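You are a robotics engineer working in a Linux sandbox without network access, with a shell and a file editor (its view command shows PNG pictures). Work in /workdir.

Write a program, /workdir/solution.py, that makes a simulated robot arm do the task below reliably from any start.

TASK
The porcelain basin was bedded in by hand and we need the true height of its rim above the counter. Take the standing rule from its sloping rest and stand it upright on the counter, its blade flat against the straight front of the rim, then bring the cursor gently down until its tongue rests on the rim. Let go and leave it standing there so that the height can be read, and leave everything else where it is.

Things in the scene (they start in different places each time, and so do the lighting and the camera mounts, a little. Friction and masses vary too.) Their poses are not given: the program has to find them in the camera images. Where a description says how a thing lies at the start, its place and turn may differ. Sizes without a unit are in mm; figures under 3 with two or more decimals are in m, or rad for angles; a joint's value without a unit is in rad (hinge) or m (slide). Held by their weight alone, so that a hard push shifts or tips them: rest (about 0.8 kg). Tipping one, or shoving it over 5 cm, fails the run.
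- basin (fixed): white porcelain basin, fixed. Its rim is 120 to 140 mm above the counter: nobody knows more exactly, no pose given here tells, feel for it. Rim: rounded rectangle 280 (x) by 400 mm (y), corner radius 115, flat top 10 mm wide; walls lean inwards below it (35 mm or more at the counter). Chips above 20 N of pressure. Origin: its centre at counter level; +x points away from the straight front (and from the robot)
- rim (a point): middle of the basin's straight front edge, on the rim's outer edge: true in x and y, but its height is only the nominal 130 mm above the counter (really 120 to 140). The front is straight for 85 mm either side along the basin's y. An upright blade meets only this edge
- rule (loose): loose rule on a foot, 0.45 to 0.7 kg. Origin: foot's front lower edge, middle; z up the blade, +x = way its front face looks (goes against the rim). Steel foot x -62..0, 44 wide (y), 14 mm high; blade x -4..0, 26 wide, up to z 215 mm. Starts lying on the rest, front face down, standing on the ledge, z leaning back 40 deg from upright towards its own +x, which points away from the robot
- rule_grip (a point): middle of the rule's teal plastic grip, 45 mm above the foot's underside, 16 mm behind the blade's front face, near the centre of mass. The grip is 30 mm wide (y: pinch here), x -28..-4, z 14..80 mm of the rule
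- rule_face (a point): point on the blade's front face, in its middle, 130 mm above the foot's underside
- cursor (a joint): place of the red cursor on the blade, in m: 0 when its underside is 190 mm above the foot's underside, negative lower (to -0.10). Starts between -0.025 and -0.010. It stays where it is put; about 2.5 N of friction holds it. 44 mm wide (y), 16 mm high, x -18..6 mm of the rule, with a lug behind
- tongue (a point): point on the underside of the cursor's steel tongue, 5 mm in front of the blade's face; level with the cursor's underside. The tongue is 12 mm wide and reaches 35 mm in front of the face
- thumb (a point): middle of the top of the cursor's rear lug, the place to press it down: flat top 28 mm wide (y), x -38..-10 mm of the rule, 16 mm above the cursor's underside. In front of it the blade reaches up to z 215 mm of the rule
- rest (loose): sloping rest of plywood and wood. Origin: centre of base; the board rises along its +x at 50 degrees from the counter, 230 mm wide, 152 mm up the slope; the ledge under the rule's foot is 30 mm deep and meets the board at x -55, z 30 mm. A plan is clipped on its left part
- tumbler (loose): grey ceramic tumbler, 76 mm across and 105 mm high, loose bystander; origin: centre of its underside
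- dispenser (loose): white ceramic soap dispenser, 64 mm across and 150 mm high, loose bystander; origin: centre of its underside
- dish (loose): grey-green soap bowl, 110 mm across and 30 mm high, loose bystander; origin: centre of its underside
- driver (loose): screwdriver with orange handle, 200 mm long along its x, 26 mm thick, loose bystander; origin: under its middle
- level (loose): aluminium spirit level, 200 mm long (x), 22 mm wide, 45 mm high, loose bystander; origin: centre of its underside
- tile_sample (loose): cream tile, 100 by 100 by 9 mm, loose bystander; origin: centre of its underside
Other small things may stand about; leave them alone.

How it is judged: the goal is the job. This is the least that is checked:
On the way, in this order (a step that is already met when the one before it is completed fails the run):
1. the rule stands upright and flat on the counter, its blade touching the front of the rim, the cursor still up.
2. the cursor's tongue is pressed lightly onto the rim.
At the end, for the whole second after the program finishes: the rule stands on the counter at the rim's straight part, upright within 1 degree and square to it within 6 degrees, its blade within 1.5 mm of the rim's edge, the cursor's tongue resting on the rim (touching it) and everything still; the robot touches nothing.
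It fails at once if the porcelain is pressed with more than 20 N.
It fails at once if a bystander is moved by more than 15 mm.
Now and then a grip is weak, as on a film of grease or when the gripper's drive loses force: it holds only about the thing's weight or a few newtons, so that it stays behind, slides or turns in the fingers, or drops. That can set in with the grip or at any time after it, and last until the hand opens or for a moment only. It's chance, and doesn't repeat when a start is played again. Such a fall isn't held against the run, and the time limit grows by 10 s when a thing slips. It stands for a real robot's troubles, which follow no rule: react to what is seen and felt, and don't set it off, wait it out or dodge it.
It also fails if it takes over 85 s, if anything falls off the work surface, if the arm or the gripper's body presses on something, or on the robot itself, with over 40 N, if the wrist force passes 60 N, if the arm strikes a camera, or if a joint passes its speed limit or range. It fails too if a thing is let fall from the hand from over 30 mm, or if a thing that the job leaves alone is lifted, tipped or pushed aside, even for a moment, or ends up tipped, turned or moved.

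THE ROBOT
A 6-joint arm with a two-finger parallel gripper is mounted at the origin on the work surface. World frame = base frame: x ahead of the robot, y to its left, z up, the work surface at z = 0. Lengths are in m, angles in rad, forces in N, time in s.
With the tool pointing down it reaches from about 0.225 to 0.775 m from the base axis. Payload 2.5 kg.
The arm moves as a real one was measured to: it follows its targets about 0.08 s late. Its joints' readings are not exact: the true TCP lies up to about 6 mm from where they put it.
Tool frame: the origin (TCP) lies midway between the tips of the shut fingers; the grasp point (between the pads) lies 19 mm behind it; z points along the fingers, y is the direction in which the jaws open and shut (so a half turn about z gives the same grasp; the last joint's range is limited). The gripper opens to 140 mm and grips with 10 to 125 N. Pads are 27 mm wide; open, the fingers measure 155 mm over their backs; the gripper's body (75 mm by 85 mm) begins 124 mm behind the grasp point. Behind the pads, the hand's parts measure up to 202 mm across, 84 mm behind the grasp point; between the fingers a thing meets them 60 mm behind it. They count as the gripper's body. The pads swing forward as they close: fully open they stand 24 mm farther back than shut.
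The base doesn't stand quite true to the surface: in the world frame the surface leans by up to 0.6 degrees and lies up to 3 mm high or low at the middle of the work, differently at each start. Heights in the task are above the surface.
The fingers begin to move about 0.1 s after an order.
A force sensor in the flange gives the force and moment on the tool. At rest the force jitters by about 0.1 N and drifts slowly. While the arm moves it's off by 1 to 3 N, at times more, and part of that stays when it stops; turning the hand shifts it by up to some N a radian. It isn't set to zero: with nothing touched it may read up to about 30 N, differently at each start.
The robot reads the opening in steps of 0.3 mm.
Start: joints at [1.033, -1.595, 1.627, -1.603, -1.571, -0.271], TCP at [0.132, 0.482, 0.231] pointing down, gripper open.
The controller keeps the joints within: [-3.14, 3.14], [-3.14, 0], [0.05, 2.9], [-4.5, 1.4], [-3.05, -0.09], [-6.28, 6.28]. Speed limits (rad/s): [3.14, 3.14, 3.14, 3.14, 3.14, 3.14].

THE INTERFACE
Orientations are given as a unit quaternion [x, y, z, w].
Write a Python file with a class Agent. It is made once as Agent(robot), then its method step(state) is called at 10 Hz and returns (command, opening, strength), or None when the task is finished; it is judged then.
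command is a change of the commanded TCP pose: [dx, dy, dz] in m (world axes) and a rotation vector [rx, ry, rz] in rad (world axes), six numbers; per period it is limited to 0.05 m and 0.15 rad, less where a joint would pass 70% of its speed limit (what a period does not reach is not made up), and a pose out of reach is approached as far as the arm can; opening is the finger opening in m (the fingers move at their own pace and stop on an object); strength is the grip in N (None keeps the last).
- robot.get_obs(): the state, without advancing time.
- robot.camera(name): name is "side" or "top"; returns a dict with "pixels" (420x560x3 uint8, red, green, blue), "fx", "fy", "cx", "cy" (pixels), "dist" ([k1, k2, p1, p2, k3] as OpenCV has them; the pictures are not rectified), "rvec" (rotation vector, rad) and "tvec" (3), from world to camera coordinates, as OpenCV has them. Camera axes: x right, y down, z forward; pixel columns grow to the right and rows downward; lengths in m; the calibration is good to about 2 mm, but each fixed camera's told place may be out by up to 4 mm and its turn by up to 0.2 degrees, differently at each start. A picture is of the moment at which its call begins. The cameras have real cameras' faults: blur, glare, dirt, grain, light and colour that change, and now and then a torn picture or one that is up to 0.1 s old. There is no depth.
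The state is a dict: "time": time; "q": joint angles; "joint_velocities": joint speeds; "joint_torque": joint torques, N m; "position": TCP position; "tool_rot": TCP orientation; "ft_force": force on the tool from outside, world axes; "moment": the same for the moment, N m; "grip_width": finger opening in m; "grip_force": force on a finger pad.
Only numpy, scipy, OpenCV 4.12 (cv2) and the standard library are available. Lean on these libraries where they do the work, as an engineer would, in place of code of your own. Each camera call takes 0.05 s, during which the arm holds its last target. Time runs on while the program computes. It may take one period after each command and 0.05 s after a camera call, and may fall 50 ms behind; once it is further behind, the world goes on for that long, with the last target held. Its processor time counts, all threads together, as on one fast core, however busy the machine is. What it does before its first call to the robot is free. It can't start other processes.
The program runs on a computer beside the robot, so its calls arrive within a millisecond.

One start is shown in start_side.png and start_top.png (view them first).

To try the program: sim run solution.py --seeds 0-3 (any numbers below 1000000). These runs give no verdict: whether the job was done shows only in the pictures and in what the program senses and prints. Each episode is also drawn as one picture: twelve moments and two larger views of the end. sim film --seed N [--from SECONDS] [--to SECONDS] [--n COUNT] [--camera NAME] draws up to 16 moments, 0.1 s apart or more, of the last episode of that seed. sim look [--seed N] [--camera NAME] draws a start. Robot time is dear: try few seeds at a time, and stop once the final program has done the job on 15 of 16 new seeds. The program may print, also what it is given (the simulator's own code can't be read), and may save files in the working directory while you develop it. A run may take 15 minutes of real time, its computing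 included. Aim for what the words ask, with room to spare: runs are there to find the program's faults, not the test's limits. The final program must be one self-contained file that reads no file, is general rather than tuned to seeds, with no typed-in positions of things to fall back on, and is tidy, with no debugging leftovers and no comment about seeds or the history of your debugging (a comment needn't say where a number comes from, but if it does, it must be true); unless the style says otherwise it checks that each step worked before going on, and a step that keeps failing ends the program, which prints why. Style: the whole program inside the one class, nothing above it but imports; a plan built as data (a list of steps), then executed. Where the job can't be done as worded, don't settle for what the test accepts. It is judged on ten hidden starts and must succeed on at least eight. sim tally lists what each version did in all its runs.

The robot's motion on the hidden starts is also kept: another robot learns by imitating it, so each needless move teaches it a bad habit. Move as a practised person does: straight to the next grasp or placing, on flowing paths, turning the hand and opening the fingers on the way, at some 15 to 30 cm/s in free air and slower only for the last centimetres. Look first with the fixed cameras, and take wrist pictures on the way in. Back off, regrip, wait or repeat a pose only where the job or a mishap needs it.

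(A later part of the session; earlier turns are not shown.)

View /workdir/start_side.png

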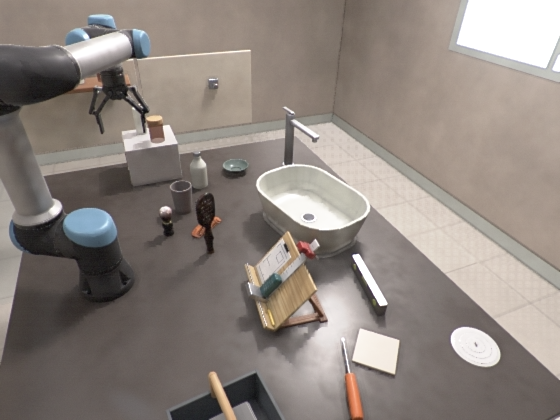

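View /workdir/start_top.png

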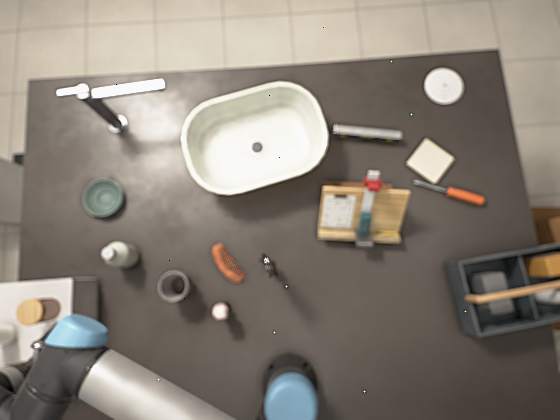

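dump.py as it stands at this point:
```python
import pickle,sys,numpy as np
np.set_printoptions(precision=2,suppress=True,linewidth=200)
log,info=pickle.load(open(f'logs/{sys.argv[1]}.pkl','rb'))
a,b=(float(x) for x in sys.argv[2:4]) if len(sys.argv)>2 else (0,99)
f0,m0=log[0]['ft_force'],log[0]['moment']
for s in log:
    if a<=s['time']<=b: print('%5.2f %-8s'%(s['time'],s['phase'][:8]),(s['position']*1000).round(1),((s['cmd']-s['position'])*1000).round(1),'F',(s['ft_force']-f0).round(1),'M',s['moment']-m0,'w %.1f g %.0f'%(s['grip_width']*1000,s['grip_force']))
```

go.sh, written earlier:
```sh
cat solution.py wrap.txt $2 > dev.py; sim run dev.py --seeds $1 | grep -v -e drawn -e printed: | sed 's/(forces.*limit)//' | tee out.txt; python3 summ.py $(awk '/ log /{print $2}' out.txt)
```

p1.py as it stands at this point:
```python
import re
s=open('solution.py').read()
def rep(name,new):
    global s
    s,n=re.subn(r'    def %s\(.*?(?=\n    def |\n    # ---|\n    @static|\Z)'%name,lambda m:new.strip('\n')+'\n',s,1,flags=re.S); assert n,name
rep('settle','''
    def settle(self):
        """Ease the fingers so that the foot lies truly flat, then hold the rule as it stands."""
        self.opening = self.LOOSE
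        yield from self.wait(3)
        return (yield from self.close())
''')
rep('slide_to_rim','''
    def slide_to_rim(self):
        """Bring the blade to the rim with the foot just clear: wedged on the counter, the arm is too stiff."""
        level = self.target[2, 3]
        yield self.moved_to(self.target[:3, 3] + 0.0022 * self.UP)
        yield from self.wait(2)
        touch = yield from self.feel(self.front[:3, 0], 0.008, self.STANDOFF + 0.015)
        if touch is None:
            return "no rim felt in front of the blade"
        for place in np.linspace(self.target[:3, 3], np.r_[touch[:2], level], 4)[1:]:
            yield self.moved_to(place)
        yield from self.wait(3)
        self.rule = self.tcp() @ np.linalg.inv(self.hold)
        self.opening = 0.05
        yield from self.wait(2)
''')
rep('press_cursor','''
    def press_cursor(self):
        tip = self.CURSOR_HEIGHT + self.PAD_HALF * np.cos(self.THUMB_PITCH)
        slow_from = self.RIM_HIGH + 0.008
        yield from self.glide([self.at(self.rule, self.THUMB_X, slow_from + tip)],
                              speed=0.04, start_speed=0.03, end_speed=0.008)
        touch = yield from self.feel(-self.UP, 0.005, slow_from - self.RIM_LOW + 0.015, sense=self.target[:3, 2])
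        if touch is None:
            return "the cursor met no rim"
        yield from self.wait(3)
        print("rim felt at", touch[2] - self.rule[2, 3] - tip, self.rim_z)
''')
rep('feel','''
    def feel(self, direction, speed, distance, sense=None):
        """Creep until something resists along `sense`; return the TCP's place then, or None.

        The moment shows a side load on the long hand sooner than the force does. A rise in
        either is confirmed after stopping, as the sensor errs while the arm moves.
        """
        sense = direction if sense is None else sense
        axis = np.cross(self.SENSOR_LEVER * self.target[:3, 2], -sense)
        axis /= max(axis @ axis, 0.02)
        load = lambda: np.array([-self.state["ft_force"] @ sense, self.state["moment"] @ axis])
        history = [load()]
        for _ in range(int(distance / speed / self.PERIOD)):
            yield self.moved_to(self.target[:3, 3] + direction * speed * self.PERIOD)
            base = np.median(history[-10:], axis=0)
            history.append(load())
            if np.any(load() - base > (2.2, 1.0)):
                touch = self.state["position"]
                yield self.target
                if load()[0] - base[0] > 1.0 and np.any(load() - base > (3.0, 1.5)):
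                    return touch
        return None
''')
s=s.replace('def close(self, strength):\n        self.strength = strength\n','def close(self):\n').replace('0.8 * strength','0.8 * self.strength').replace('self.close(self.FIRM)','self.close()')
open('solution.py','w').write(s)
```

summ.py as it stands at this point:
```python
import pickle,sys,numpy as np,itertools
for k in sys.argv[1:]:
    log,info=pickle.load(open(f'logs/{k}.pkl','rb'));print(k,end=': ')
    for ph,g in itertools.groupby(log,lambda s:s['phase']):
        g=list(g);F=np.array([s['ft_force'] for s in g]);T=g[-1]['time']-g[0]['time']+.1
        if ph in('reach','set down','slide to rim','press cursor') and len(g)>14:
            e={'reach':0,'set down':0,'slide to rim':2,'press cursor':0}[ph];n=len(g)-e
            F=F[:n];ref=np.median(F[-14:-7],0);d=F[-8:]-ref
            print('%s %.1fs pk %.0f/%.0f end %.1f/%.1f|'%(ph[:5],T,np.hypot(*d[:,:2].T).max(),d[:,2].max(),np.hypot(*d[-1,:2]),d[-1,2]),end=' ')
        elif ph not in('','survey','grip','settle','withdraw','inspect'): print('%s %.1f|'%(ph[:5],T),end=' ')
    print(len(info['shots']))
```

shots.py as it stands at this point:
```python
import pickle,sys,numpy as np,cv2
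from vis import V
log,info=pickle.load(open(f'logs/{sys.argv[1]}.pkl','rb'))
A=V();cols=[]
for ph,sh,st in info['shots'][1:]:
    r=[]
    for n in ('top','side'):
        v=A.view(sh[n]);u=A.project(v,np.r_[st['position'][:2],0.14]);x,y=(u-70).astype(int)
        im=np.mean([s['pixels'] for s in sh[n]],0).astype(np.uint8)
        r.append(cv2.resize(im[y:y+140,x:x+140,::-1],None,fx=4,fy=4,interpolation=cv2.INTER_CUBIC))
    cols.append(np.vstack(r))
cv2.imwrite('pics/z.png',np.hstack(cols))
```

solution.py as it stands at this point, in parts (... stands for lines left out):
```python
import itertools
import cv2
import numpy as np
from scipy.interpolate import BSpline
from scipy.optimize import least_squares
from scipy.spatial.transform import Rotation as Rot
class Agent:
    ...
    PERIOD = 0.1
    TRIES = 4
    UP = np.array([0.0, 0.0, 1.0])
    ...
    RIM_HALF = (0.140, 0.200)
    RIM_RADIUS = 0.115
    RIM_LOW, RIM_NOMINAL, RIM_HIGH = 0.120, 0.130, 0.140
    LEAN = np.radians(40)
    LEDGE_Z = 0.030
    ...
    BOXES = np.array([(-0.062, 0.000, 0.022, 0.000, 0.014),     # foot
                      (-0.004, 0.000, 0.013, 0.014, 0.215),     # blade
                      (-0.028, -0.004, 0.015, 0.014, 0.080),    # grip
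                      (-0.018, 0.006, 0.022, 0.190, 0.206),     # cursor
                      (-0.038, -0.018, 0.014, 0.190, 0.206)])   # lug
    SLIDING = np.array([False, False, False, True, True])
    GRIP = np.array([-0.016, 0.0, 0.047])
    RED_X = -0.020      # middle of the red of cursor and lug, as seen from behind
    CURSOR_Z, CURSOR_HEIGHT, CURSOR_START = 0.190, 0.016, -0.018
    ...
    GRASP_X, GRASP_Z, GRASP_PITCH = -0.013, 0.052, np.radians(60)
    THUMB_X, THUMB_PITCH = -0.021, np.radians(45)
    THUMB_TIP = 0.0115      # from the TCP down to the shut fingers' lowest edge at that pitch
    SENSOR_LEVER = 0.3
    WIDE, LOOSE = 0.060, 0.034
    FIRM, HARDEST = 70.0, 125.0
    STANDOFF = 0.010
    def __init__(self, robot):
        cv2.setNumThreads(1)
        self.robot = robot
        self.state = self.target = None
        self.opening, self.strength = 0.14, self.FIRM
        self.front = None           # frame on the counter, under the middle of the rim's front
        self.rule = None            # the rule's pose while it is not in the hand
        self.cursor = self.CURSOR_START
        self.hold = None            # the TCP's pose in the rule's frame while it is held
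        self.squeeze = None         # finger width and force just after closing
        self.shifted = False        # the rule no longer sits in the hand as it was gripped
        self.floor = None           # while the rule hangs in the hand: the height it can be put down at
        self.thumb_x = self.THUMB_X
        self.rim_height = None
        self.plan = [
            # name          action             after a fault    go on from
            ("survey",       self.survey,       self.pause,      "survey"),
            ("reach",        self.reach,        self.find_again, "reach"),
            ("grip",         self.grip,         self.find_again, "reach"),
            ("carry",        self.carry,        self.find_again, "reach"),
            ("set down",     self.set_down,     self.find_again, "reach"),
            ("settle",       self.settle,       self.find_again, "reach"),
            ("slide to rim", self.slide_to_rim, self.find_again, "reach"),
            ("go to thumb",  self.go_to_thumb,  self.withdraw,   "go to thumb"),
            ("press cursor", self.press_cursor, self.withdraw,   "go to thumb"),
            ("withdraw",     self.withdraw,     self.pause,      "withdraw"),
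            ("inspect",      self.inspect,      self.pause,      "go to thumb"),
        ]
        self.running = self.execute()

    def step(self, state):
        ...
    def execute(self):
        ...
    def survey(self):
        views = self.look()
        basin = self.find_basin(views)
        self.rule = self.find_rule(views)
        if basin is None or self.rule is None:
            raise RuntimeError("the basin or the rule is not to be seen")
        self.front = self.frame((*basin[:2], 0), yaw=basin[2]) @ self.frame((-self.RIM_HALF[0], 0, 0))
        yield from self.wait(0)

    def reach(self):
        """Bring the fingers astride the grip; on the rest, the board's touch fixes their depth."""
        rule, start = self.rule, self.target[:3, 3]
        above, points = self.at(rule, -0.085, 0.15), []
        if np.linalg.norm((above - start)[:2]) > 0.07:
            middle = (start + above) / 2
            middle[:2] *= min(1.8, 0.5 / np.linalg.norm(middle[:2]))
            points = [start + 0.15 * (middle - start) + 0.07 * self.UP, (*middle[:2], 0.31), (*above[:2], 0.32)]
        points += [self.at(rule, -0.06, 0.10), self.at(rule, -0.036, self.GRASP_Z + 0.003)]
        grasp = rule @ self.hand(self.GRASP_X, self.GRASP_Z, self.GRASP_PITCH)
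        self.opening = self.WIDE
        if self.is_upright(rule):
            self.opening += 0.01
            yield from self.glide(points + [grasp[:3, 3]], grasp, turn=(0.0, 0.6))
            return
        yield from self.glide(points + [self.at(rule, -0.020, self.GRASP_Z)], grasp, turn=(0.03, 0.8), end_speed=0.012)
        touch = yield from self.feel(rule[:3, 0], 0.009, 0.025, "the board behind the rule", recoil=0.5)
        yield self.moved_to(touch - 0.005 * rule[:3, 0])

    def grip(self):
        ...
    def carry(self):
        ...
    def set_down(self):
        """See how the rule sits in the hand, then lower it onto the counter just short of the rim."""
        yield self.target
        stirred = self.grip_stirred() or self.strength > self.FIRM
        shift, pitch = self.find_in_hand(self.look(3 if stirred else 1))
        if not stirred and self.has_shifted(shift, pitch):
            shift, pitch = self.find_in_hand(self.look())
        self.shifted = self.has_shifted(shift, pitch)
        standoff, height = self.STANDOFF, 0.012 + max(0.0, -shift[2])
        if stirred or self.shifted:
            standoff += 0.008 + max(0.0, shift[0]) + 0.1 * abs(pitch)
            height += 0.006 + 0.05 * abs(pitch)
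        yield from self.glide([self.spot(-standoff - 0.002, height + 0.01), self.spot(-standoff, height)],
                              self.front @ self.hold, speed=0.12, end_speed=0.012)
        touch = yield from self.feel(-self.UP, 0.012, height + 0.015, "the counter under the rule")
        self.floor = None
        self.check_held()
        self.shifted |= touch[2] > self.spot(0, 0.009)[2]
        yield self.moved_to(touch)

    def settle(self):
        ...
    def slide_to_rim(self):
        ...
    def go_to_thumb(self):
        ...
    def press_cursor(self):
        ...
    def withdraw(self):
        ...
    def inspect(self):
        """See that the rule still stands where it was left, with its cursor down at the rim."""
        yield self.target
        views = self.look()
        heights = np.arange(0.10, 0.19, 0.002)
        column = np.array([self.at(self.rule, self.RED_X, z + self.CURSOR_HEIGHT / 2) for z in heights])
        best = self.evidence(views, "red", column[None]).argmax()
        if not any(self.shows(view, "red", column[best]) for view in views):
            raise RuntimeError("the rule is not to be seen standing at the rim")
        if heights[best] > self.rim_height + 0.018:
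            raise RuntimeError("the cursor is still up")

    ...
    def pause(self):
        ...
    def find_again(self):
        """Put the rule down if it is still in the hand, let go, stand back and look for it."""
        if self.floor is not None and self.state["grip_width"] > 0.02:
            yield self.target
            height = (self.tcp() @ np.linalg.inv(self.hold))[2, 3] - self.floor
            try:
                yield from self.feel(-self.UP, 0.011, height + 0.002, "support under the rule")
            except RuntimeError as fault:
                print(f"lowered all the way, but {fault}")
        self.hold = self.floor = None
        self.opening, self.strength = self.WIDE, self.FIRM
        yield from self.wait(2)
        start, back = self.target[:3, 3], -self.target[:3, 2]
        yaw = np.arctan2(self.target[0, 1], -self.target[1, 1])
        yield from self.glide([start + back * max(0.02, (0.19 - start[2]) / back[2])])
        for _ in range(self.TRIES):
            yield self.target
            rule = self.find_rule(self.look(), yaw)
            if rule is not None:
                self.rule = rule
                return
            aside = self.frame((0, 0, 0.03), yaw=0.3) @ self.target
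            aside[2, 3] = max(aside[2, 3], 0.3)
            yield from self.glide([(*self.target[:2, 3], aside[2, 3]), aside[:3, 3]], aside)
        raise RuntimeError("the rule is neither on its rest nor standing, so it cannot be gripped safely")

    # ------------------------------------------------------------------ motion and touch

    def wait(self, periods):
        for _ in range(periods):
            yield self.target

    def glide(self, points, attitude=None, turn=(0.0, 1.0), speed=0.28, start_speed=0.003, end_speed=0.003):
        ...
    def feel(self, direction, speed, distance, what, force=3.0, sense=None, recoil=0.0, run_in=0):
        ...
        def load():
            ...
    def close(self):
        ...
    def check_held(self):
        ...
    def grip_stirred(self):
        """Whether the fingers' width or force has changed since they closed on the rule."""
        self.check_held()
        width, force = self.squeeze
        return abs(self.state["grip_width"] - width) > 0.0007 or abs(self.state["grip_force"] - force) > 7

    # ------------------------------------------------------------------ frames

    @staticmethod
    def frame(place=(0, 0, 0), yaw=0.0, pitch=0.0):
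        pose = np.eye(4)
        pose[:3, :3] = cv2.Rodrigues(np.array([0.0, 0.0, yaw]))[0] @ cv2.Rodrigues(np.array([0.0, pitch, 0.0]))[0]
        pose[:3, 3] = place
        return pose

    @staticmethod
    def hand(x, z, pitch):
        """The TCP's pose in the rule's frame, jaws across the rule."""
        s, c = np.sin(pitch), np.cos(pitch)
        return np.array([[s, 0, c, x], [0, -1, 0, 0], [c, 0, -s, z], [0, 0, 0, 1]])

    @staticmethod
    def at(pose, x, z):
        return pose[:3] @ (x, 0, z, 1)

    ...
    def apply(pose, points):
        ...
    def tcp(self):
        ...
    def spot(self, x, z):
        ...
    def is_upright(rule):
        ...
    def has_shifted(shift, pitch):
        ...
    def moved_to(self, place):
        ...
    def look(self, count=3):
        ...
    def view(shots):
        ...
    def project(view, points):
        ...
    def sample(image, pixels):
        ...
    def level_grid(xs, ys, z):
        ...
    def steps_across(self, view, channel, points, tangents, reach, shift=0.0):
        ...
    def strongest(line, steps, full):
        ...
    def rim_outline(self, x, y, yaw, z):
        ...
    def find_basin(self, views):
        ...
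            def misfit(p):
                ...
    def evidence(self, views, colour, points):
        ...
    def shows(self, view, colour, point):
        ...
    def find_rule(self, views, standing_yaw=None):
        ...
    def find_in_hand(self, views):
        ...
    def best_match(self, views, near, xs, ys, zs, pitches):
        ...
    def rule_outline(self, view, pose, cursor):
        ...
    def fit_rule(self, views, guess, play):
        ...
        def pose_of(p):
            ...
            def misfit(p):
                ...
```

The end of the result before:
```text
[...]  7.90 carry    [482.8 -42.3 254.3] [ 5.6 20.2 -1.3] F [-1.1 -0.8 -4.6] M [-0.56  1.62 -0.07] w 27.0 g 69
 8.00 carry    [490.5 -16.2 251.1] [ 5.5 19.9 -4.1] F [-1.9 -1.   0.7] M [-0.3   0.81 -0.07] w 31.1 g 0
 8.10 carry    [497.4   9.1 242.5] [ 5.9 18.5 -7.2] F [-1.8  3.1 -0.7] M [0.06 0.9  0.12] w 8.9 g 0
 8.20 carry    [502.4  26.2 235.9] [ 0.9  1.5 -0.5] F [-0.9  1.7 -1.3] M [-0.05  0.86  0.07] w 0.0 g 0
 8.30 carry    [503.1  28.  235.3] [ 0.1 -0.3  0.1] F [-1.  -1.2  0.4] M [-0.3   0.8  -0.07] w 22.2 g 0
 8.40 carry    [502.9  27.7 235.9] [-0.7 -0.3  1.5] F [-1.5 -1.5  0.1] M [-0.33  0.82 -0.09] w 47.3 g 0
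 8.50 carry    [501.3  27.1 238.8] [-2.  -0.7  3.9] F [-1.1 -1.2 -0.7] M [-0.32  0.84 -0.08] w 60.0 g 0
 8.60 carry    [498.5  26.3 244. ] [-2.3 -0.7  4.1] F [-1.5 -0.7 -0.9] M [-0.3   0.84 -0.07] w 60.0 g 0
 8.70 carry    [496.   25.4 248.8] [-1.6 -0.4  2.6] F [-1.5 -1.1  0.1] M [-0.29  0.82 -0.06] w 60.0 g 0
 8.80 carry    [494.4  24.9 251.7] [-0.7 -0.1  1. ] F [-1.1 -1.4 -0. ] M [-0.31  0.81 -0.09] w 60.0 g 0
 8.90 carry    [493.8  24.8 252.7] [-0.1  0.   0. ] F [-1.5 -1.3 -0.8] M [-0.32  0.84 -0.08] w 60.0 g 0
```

```bash
cd /workdir; cat > p6.py <<'E'
import re
s=open('solution.py').read()
def rep(name,new):
    global s
    s,n=re.subn(r'    def %s\(.*?(?=\n    def |\n    # ---|\n    @static|\Z)'%name,lambda m:new.strip('\n')+'\n',s,count=1,flags=re.S); assert n,name
def sub(a,b):
    global s
    assert a in s,a
    s=s.replace(a,b)
rep('find_rule','''
    def find_rule(self, views, last_yaw=None):
        """Find the rule where teal and red show at the heights that one of its postures gives them.

        It is sought on its rest and, given the way it last faced, on the counter, standing or
        leaning forward. Sets its pose and cursor, and returns whether it was found.
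        """
        cell = 0.004
        xs, ys = np.arange(0.1, 0.8, cell), np.arange(-0.7, 0.7, cell)
        parts = {"teal": self.GRIP,
                 "red": np.array([self.RED_X, 0, self.CURSOR_Z + self.cursor + self.CURSOR_HEIGHT / 2])}
        yaws = np.radians(np.arange(-70, 71, 3))
        postures = [("rest", self.LEDGE_Z, self.LEAN, yaws)]
        if last_yaw is not None:
            postures += [("standing", 0.0, 0.0, [last_yaw])]
            postures += [("leaning", 0.0, lean, yaws) for lean in np.radians(np.arange(20, 61, 8))]
        candidates = []
        for name, height, lean, yaws in postures:
            posture = self.frame((0, 0, height), pitch=lean)
            grip, cursor = (self.apply(posture, point) for point in parts.values())
            teal = self.evidence(views, "teal", self.level_grid(xs, ys, grip[2]))
            red = self.evidence(views, "red", self.level_grid(xs, ys, cursor[2]))
            for yaw in yaws:
                di, dj = (cursor[0] - grip[0]) / cell * np.array([np.cos(yaw), np.sin(yaw)])
                shifted = cv2.warpAffine(red, np.array([[1, 0, -dj], [0, 1, -di]]), red.shape[::-1], borderValue=-10)
                _, score, _, (j, i) = cv2.minMaxLoc(teal + shifted)
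                pose = self.frame((xs[i], ys[j], 0), yaw=yaw) @ self.frame((-grip[0], 0, 0)) @ posture
                at_rest = self.rest is None or np.linalg.norm((pose[:3, 3] - self.rest)[:2]) < 0.1
                # One camera will do for a known posture; an unknown lean takes both.
                if at_rest == (name == "rest") and score > (-9.5 if name == "leaning" else -13):
                    candidates.append((score - (name == "leaning"), name, pose))
        if not candidates:
            return False
        _, name, guess = max(candidates, key=lambda candidate: candidate[0])
        views = [view for view in views
                 if any(self.shows(view, colour, self.apply(guess, point)) for colour, point in parts.items())]
        if not views:
            return False
        if name == "standing":
            steps = np.arange(-5, 6) * 0.003
            guess = self.best_match(views, guess, steps, steps, [0], [0])
        turns = {"rest": (0.003, 0.003, 1), "standing": (0.003, 0.003, 0.02), "leaning": (0.05, 0.05, 0.1)}
        self.posture = name
        self.rule, self.cursor = self.fit_rule(views, guess, (*turns[name], 1, 1, 0.002))
        return True
''')
sub('''        self.rule = self.find_rule(views)
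        if basin is None or self.rule is None:
''','''        if basin is None or not self.find_rule(views):
''')
sub("        yield from self.wait(0)\n","        self.rest = self.rule[:3, 3]\n        yield from self.wait(0)\n")
sub("        self.cursor = self.CURSOR_START\n","        self.posture = None         # and how it was found: on the \"rest\", \"standing\" or \"leaning\"\n        self.rest = None            # where it first lay\n        self.cursor = self.CURSOR_START\n")
sub("if self.is_upright(rule):",'if self.posture != "rest":')
sub('''    @staticmethod
    def is_upright(rule):
        return rule[2, 2] > 0.95

''','')
a=s.index("        for _ in range(self.TRIES):\n            yield self.target\n            rule");b=s.index("    # ------------------------------------------------------------------ motion")
s=s[:a]+'''        yield self.target
        if self.find_rule(self.look(), yaw):
            return
        raised = self.moved_to((*self.target[:2, 3], 0.32))
        halfway, aside = (self.frame(yaw=angle) @ raised for angle in (0.35, 0.7))
        yield from self.glide([raised[:3, 3], halfway[:3, 3], aside[:3, 3]], aside)
        yield self.target
        if not self.find_rule(self.look(), yaw):
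            raise RuntimeError("the rule has fallen over or is out of sight, so it cannot be gripped safely")

'''+s[b:]
sub('''        if stirred or self.shifted:
            standoff''','''        if stirred or self.shifted or self.posture != "rest":
            standoff''')
open('solution.py','w').write(s)
E
python3 p6.py; cat > t7.py <<'E'
import pickle,glob,time,sys,numpy as np,cv2
from solution import Agent,Rot
np.set_printoptions(precision=3,suppress=True)
ims=[]
for k in sys.argv[1:]:
    log,info=pickle.load(open(f'logs/{k}.pkl','rb'));A=Agent(None)
    for i,(ph,sh,st) in enumerate(info['shots']):
        if ph in('set down','inspect') or i>3: continue
        A.state=st;vs=[A.view(sh[n]) for n in('top','side')];T=A.tcp();t=time.time()
        ok=A.find_rule(vs,np.arctan2(T[0,1],-T[1,1]) if i else None)
        if i==0: A.rest=A.rule[:3,3]; continue
        print(k,ph,ok,A.posture,A.rule[:3,3],np.degrees(Rot.from_matrix(A.rule[:3,:3]).as_euler('ZYX')),round(A.cursor,3),round(time.time()-t,2));r=[]
        for v in vs:
            uv=A.project(v,A.apply(A.rule,A.rule_outline(v,A.rule,A.cursor)[0])) if ok else A.project(v,T[None,:3,3]*[1,1,.3]);W,S=100,3
            x,y=(uv.mean(0)-W/2).astype(int)
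            im=cv2.resize(v['pixels'][y:y+W,x:x+W,::-1],None,fx=S,fy=S,interpolation=cv2.INTER_CUBIC)
            for u in uv: cv2.circle(im,tuple(np.round((u-(x,y)+.5)*S-.5).astype(int)),1,(255,0,255),-1)
            r.append(im)
        ims.append(np.vstack(r))
cv2.imwrite('pics/z.png',np.hstack(ims))
E
python3 t7.py 95522 17036 94503; echo slip > mode; sh go.sh 27-28 inj.txt;  ls -t pics | head -3
```

```text
95522 carry True rest [ 0.393 -0.269  0.029] [-11.388  40.052  -0.03 ] -0.015 0.23
95522 slide to rim True standing [0.546 0.08  0.   ] [11.126  0.064  0.037] -0.021 0.28
17036 carry True rest [ 0.386 -0.257  0.03 ] [-24.405  40.069  -0.068] -0.014 0.29
94503 carry True rest [ 0.401 -0.295  0.029] [-17.266  40.045  -0.055] -0.021 0.25
seed 27: ran (37.98 s, 0.58 s of it while the program computed)
  peaks : {'wrist_N': 14.75, 'joint_speed': 0.31}
    log 49529
    carry: the rule has slipped out of the hand
    settle: the rule has shifted in the hand
    done: the rule stands at the rim, felt at about 136 mm; read the exact height off its scale
seed 28: ran (34.07 s, 0.27 s of it while the program computed)
  peaks : {'wrist_N': 12.7, 'joint_speed': 0.31}
    log 59101
    carry: the rule has slipped out of the hand
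    done: the rule stands at the rim, felt at about 139 mm; read the exact height off its scale
2 run
49529: reach 5.4s pk 4/7 end 0.4/-0.0| carry 2.6| reach 2.7s pk 4/2 end 3.7/2.0| carry 2.7| set d 2.6s pk 4/15 end 0.4/7.9| reach 1.3| slide 7.4s pk 6/3 end 3.7/1.6| go to 1.6| press 4.2s pk 4/6 end 3.2/5.9| 6
59101: reach 5.9s pk 5/8 end 0.8/-0.6| carry 2.7| reach 2.2s pk 1/1 end 0.5/-0.6| carry 2.2| set d 2.9s pk 3/11 end 0.8/5.5| slide 8.0s pk 6/3 end 4.8/2.5| go to 1.6| press 3.6s pk 4/6 end 3.2/5.6| 4
film_46_28.png
film_46_27.png
z.png
```

```bash
cd /workdir; python3 t7.py 49529 59101; python3 dump.py 49529 11 13.6 | cut -c1-140; python3 dump.py 59101 11 13.2 | cut -c1-140
```

View /workdir/pics/z.png

View /workdir/pics/film_46_27.png

```text
49529 carry True leaning [0.487 0.046 0.003] [-17.662  46.558   2.345] -0.026 0.26
59101 carry True standing [ 0.472  0.081 -0.001] [0.205 0.021 0.099] -0.007 0.25
11.01 reach    [506.3  31.7 141.7] [ 0.2  0.5 -6.1] F [-3.6 -0.9  0.1] M [-0.31 -0.35 -0.01] w 70.1 g 0
11.11 reach    [506.7  32.2 133.4] [ 0.1  0.5 -6.1] F [-4.3 -0.2 -0.1] M [-0.31 -0.36 -0.01] w 70.1 g 0
11.21 reach    [506.9  32.9 125.1] [ 0.1  0.5 -6.1] F [-3.8 -0.4  1. ] M [-0.31 -0.35 -0.01] w 70.1 g 0
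11.31 reach    [507.2  33.5 116.9] [ 0.1  0.4 -6.2] F [-4.1 -1.3  0.2] M [-0.3  -0.31 -0.01] w 70.1 g 0
11.41 reach    [507.4  34.1 108.6] [ 0.1  0.4 -6.3] F [-3.3 -0.3  0.1] M [-0.3  -0.34 -0.01] w 70.1 g 0
11.51 reach    [507.6  34.6 100.3] [ 0.1  0.4 -6.3] F [-4.9 -0.6  0.4] M [-0.3  -0.33 -0.01] w 70.1 g 0
11.61 reach    [507.7  35.1  92. ] [ 0.1  0.4 -6.3] F [-4.7 -1.5  0.5] M [-0.32 -0.33 -0.01] w 70.1 g 0
11.71 reach    [508.   35.6  83.7] [ 0.1  0.3 -6.3] F [-3.4 -0.9  0.1] M [-0.31 -0.35 -0.01] w 70.1 g 0
11.81 reach    [508.3  35.9  75.3] [ 0.3  0.2 -6.2] F [-3.2 -0.2  1.3] M [-0.29 -0.33 -0.01] w 70.1 g 0
11.91 reach    [508.9  36.1  67.1] [ 0.7  0.  -6.2] F [-4.4 -0.7  1. ] M [-0.31 -0.33  0.  ] w 70.1 g 0
12.01 reach    [510.1  36.1  59.2] [ 1.3 -0.3 -5.4] F [-3.3  0.4 -0.3] M [-0.29 -0.33 -0.01] w 70.1 g 0
12.11 reach    [511.8  35.7  52.9] [ 1.5 -0.4 -3.3] F [-4.2 -1.2 -0.2] M [-0.32 -0.32 -0.01] w 70.1 g 0
12.21 reach    [513.3  35.2  49.4] [ 0.9 -0.2 -1.2] F [-7.2 -2.   2.2] M [-0.37  0.5   0.32] w 70.1 g 0
12.31 grip     [513.4  34.9  48.3] [ 0.8  0.1 -0.1] F [-13.7  -3.4   5. ] M [-0.49  2.06  0.88] w 70.1 g 0
12.41 grip     [514.2  35.   48.2] [ 0. -0.  0.] F [-4.7 -0.9  0.3] M [-0.3  -0.3  -0.01] w 58.1 g 0
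12.51 grip     [514.2  35.   48.3] [-0. -0.  0.] F [-5.  -0.9  0.6] M [-0.31 -0.29 -0.01] w 46.1 g 0
12.61 grip     [514.2  34.9  48.3] [ 0.   0.1 -0. ] F [-4.4 -0.8  0.1] M [-0.28 -0.31 -0.01] w 34.2 g 0
12.71 grip     [514.2  34.8  48.7] [-0.   0.1 -0.5] F [-5.1 -0.3  9.2] M [-0.29  1.43  0.03] w 26.1 g 69
12.81 carry    [514.   34.9  49.4] [0.2 0.1 2.2] F [-4.1 -0.3 -6.2] M [-0.54 -0.99 -0.01] w 25.9 g 68
12.91 carry    [513.8  35.1  53.2] [ 0.4 -0.1  5.4] F [-3.9 -0.4 -6.1] M [-0.5  -0.96 -0.02] w 25.9 g 68
13.01 carry    [513.8  35.   61.5] [ 0.4 -0.1  9.5] F [-5.4 -1.4 -6.6] M [-0.53 -0.94 -0.01] w 25.9 g 68
13.11 carry    [513.9  35.   74.6] [ 0.2 -0.  12. ] F [-3.7 -1.  -6.7] M [-0.52 -0.96 -0.01] w 25.9 g 68
13.21 carry    [514.2  35.   90. ] [-0.   0.  12.3] F [-3.  -2.1 -6.6] M [-0.52 -0.97 -0.02] w 25.9 g 68
13.31 carry    [514.3  34.9 105.7] [-0.1  0.1 12.4] F [-2.6  0.  -5. ] M [-0.51 -0.9  -0.02] w 25.9 g 68
13.41 carry    [514.2  35.  121.5] [-0.1  0.1 12.4] F [-2.8 -1.7 -5.3] M [-0.45 -0.73 -0.03] w 25.9 g 68
13.51 carry    [514.1  35.1 137.3] [-0.1  0.1 12.3] F [-2.3 -0.2 -5.6] M [-0.42 -0.56 -0.04] w 25.9 g 68
11.07 reach    [402.6  80.4 224.2] [  0.1   0.3 -20.7] F [-3.3 -0.5  1.9] M [-0.87  1.23 -0.63] w 70.1 g 0
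11.17 reach    [403.9  80.6 197. ] [  1.3   0.3 -20.6] F [-2.1 -1.2 -0. ] M [-0.81  1.22 -0.65] w 70.1 g 0
11.27 reach    [406.8  80.7 169.9] [  2.2   0.2 -20.2] F [-1.1 -0.5 -0.7] M [-0.83  1.22 -0.64] w 70.1 g 0
11.37 reach    [410.6  80.8 144. ] [  2.8   0.1 -18.3] F [-1.4  0.2  0.6] M [-0.84  1.23 -0.64] w 70.1 g 0
11.47 reach    [415.1  80.9 120.7] [  3.3   0.1 -16. ] F [-1.9  0.9  1.8] M [-0.85  1.24 -0.64] w 70.1 g 0
11.57 reach    [420.1  80.9 100.4] [  3.9   0.1 -13.7] F [-3.2 -0.3  0.8] M [-0.83  1.23 -0.64] w 70.1 g 0
11.67 reach    [425.8  81.   83.3] [  4.7   0.1 -11.1] F [-2.8  0.5  0.5] M [-0.85  1.23 -0.64] w 70.1 g 0
11.77 reach    [432.5  81.1  69.8] [ 5.6  0.1 -8.2] F [-2.8 -0.6  0.6] M [-0.85  1.24 -0.65] w 70.1 g 0
11.87 reach    [440.   81.1  60.2] [ 6.   0.1 -5.1] F [-2.   1.1  0.3] M [-0.85  1.26 -0.64] w 70.1 g 0
11.97 reach    [447.4  81.2  54.4] [ 5.3  0.  -2.4] F [-3.1 -0.3 -0.3] M [-0.81  1.23 -0.64] w 70.1 g 0
12.07 reach    [453.5  81.2  51.8] [ 3.6  0.  -0.8] F [-2.7 -0.   0.6] M [-0.84  1.2  -0.64] w 70.1 g 0
12.17 reach    [457.3  81.2  50.9] [ 1.6  0.  -0.2] F [-2.5 -0.   0.1] M [-0.82  1.16 -0.65] w 70.1 g 0
12.27 grip     [458.7  81.2  50.6] [0.2 0.  0.1] F [-3.  -0.4  0.1] M [-0.82  1.16 -0.65] w 70.1 g 0
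12.37 grip     [458.9  81.2  50.7] [ 0. -0.  0.] F [-3.1 -0.2  0.3] M [-0.83  1.18 -0.65] w 58.1 g 0
12.47 grip     [458.9  81.2  50.8] [-0.1  0.1 -0.1] F [-3.1 -0.2 -0.3] M [-0.8   1.22 -0.63] w 46.1 g 0
12.57 grip     [458.9  81.3  50.8] [-0.1 -0.  -0.1] F [-2.8 -0.2 -0.4] M [-0.77  1.27 -0.62] w 34.2 g 0
12.67 grip     [459.5  81.1  51.6] [-0.7  0.2 -0.9] F [-4.   0.2  6.1] M [-1.2   0.31 -0.63] w 28.1 g 65
12.77 carry    [459.1  81.   52.1] [-0.2  0.2  1.9] F [-2.  -0.8 -2.8] M [-1.07  1.38 -0.69] w 27.8 g 64
12.87 carry    [458.2  81.3  55.2] [ 0.6 -0.1  5.7] F [-2.8 -0.4 -6.9] M [-0.76  2.11 -0.63] w 27.8 g 65
12.97 carry    [458.2  81.3  63.3] [ 0.7 -0.   9.7] F [-2.6 -0.4 -6. ] M [-0.79  2.09 -0.64] w 27.8 g 65
13.07 carry    [458.4  81.3  76.5] [ 0.5 -0.  13.4] F [-1.5 -0.3 -5.2] M [-0.82  2.08 -0.64] w 27.8 g 65
13.17 carry    [458.5  81.4  94.5] [ 0.4  0.1 17. ] F [-1.5  1.5 -5.9] M [-0.81  2.07 -0.63] w 27.8 g 65
```

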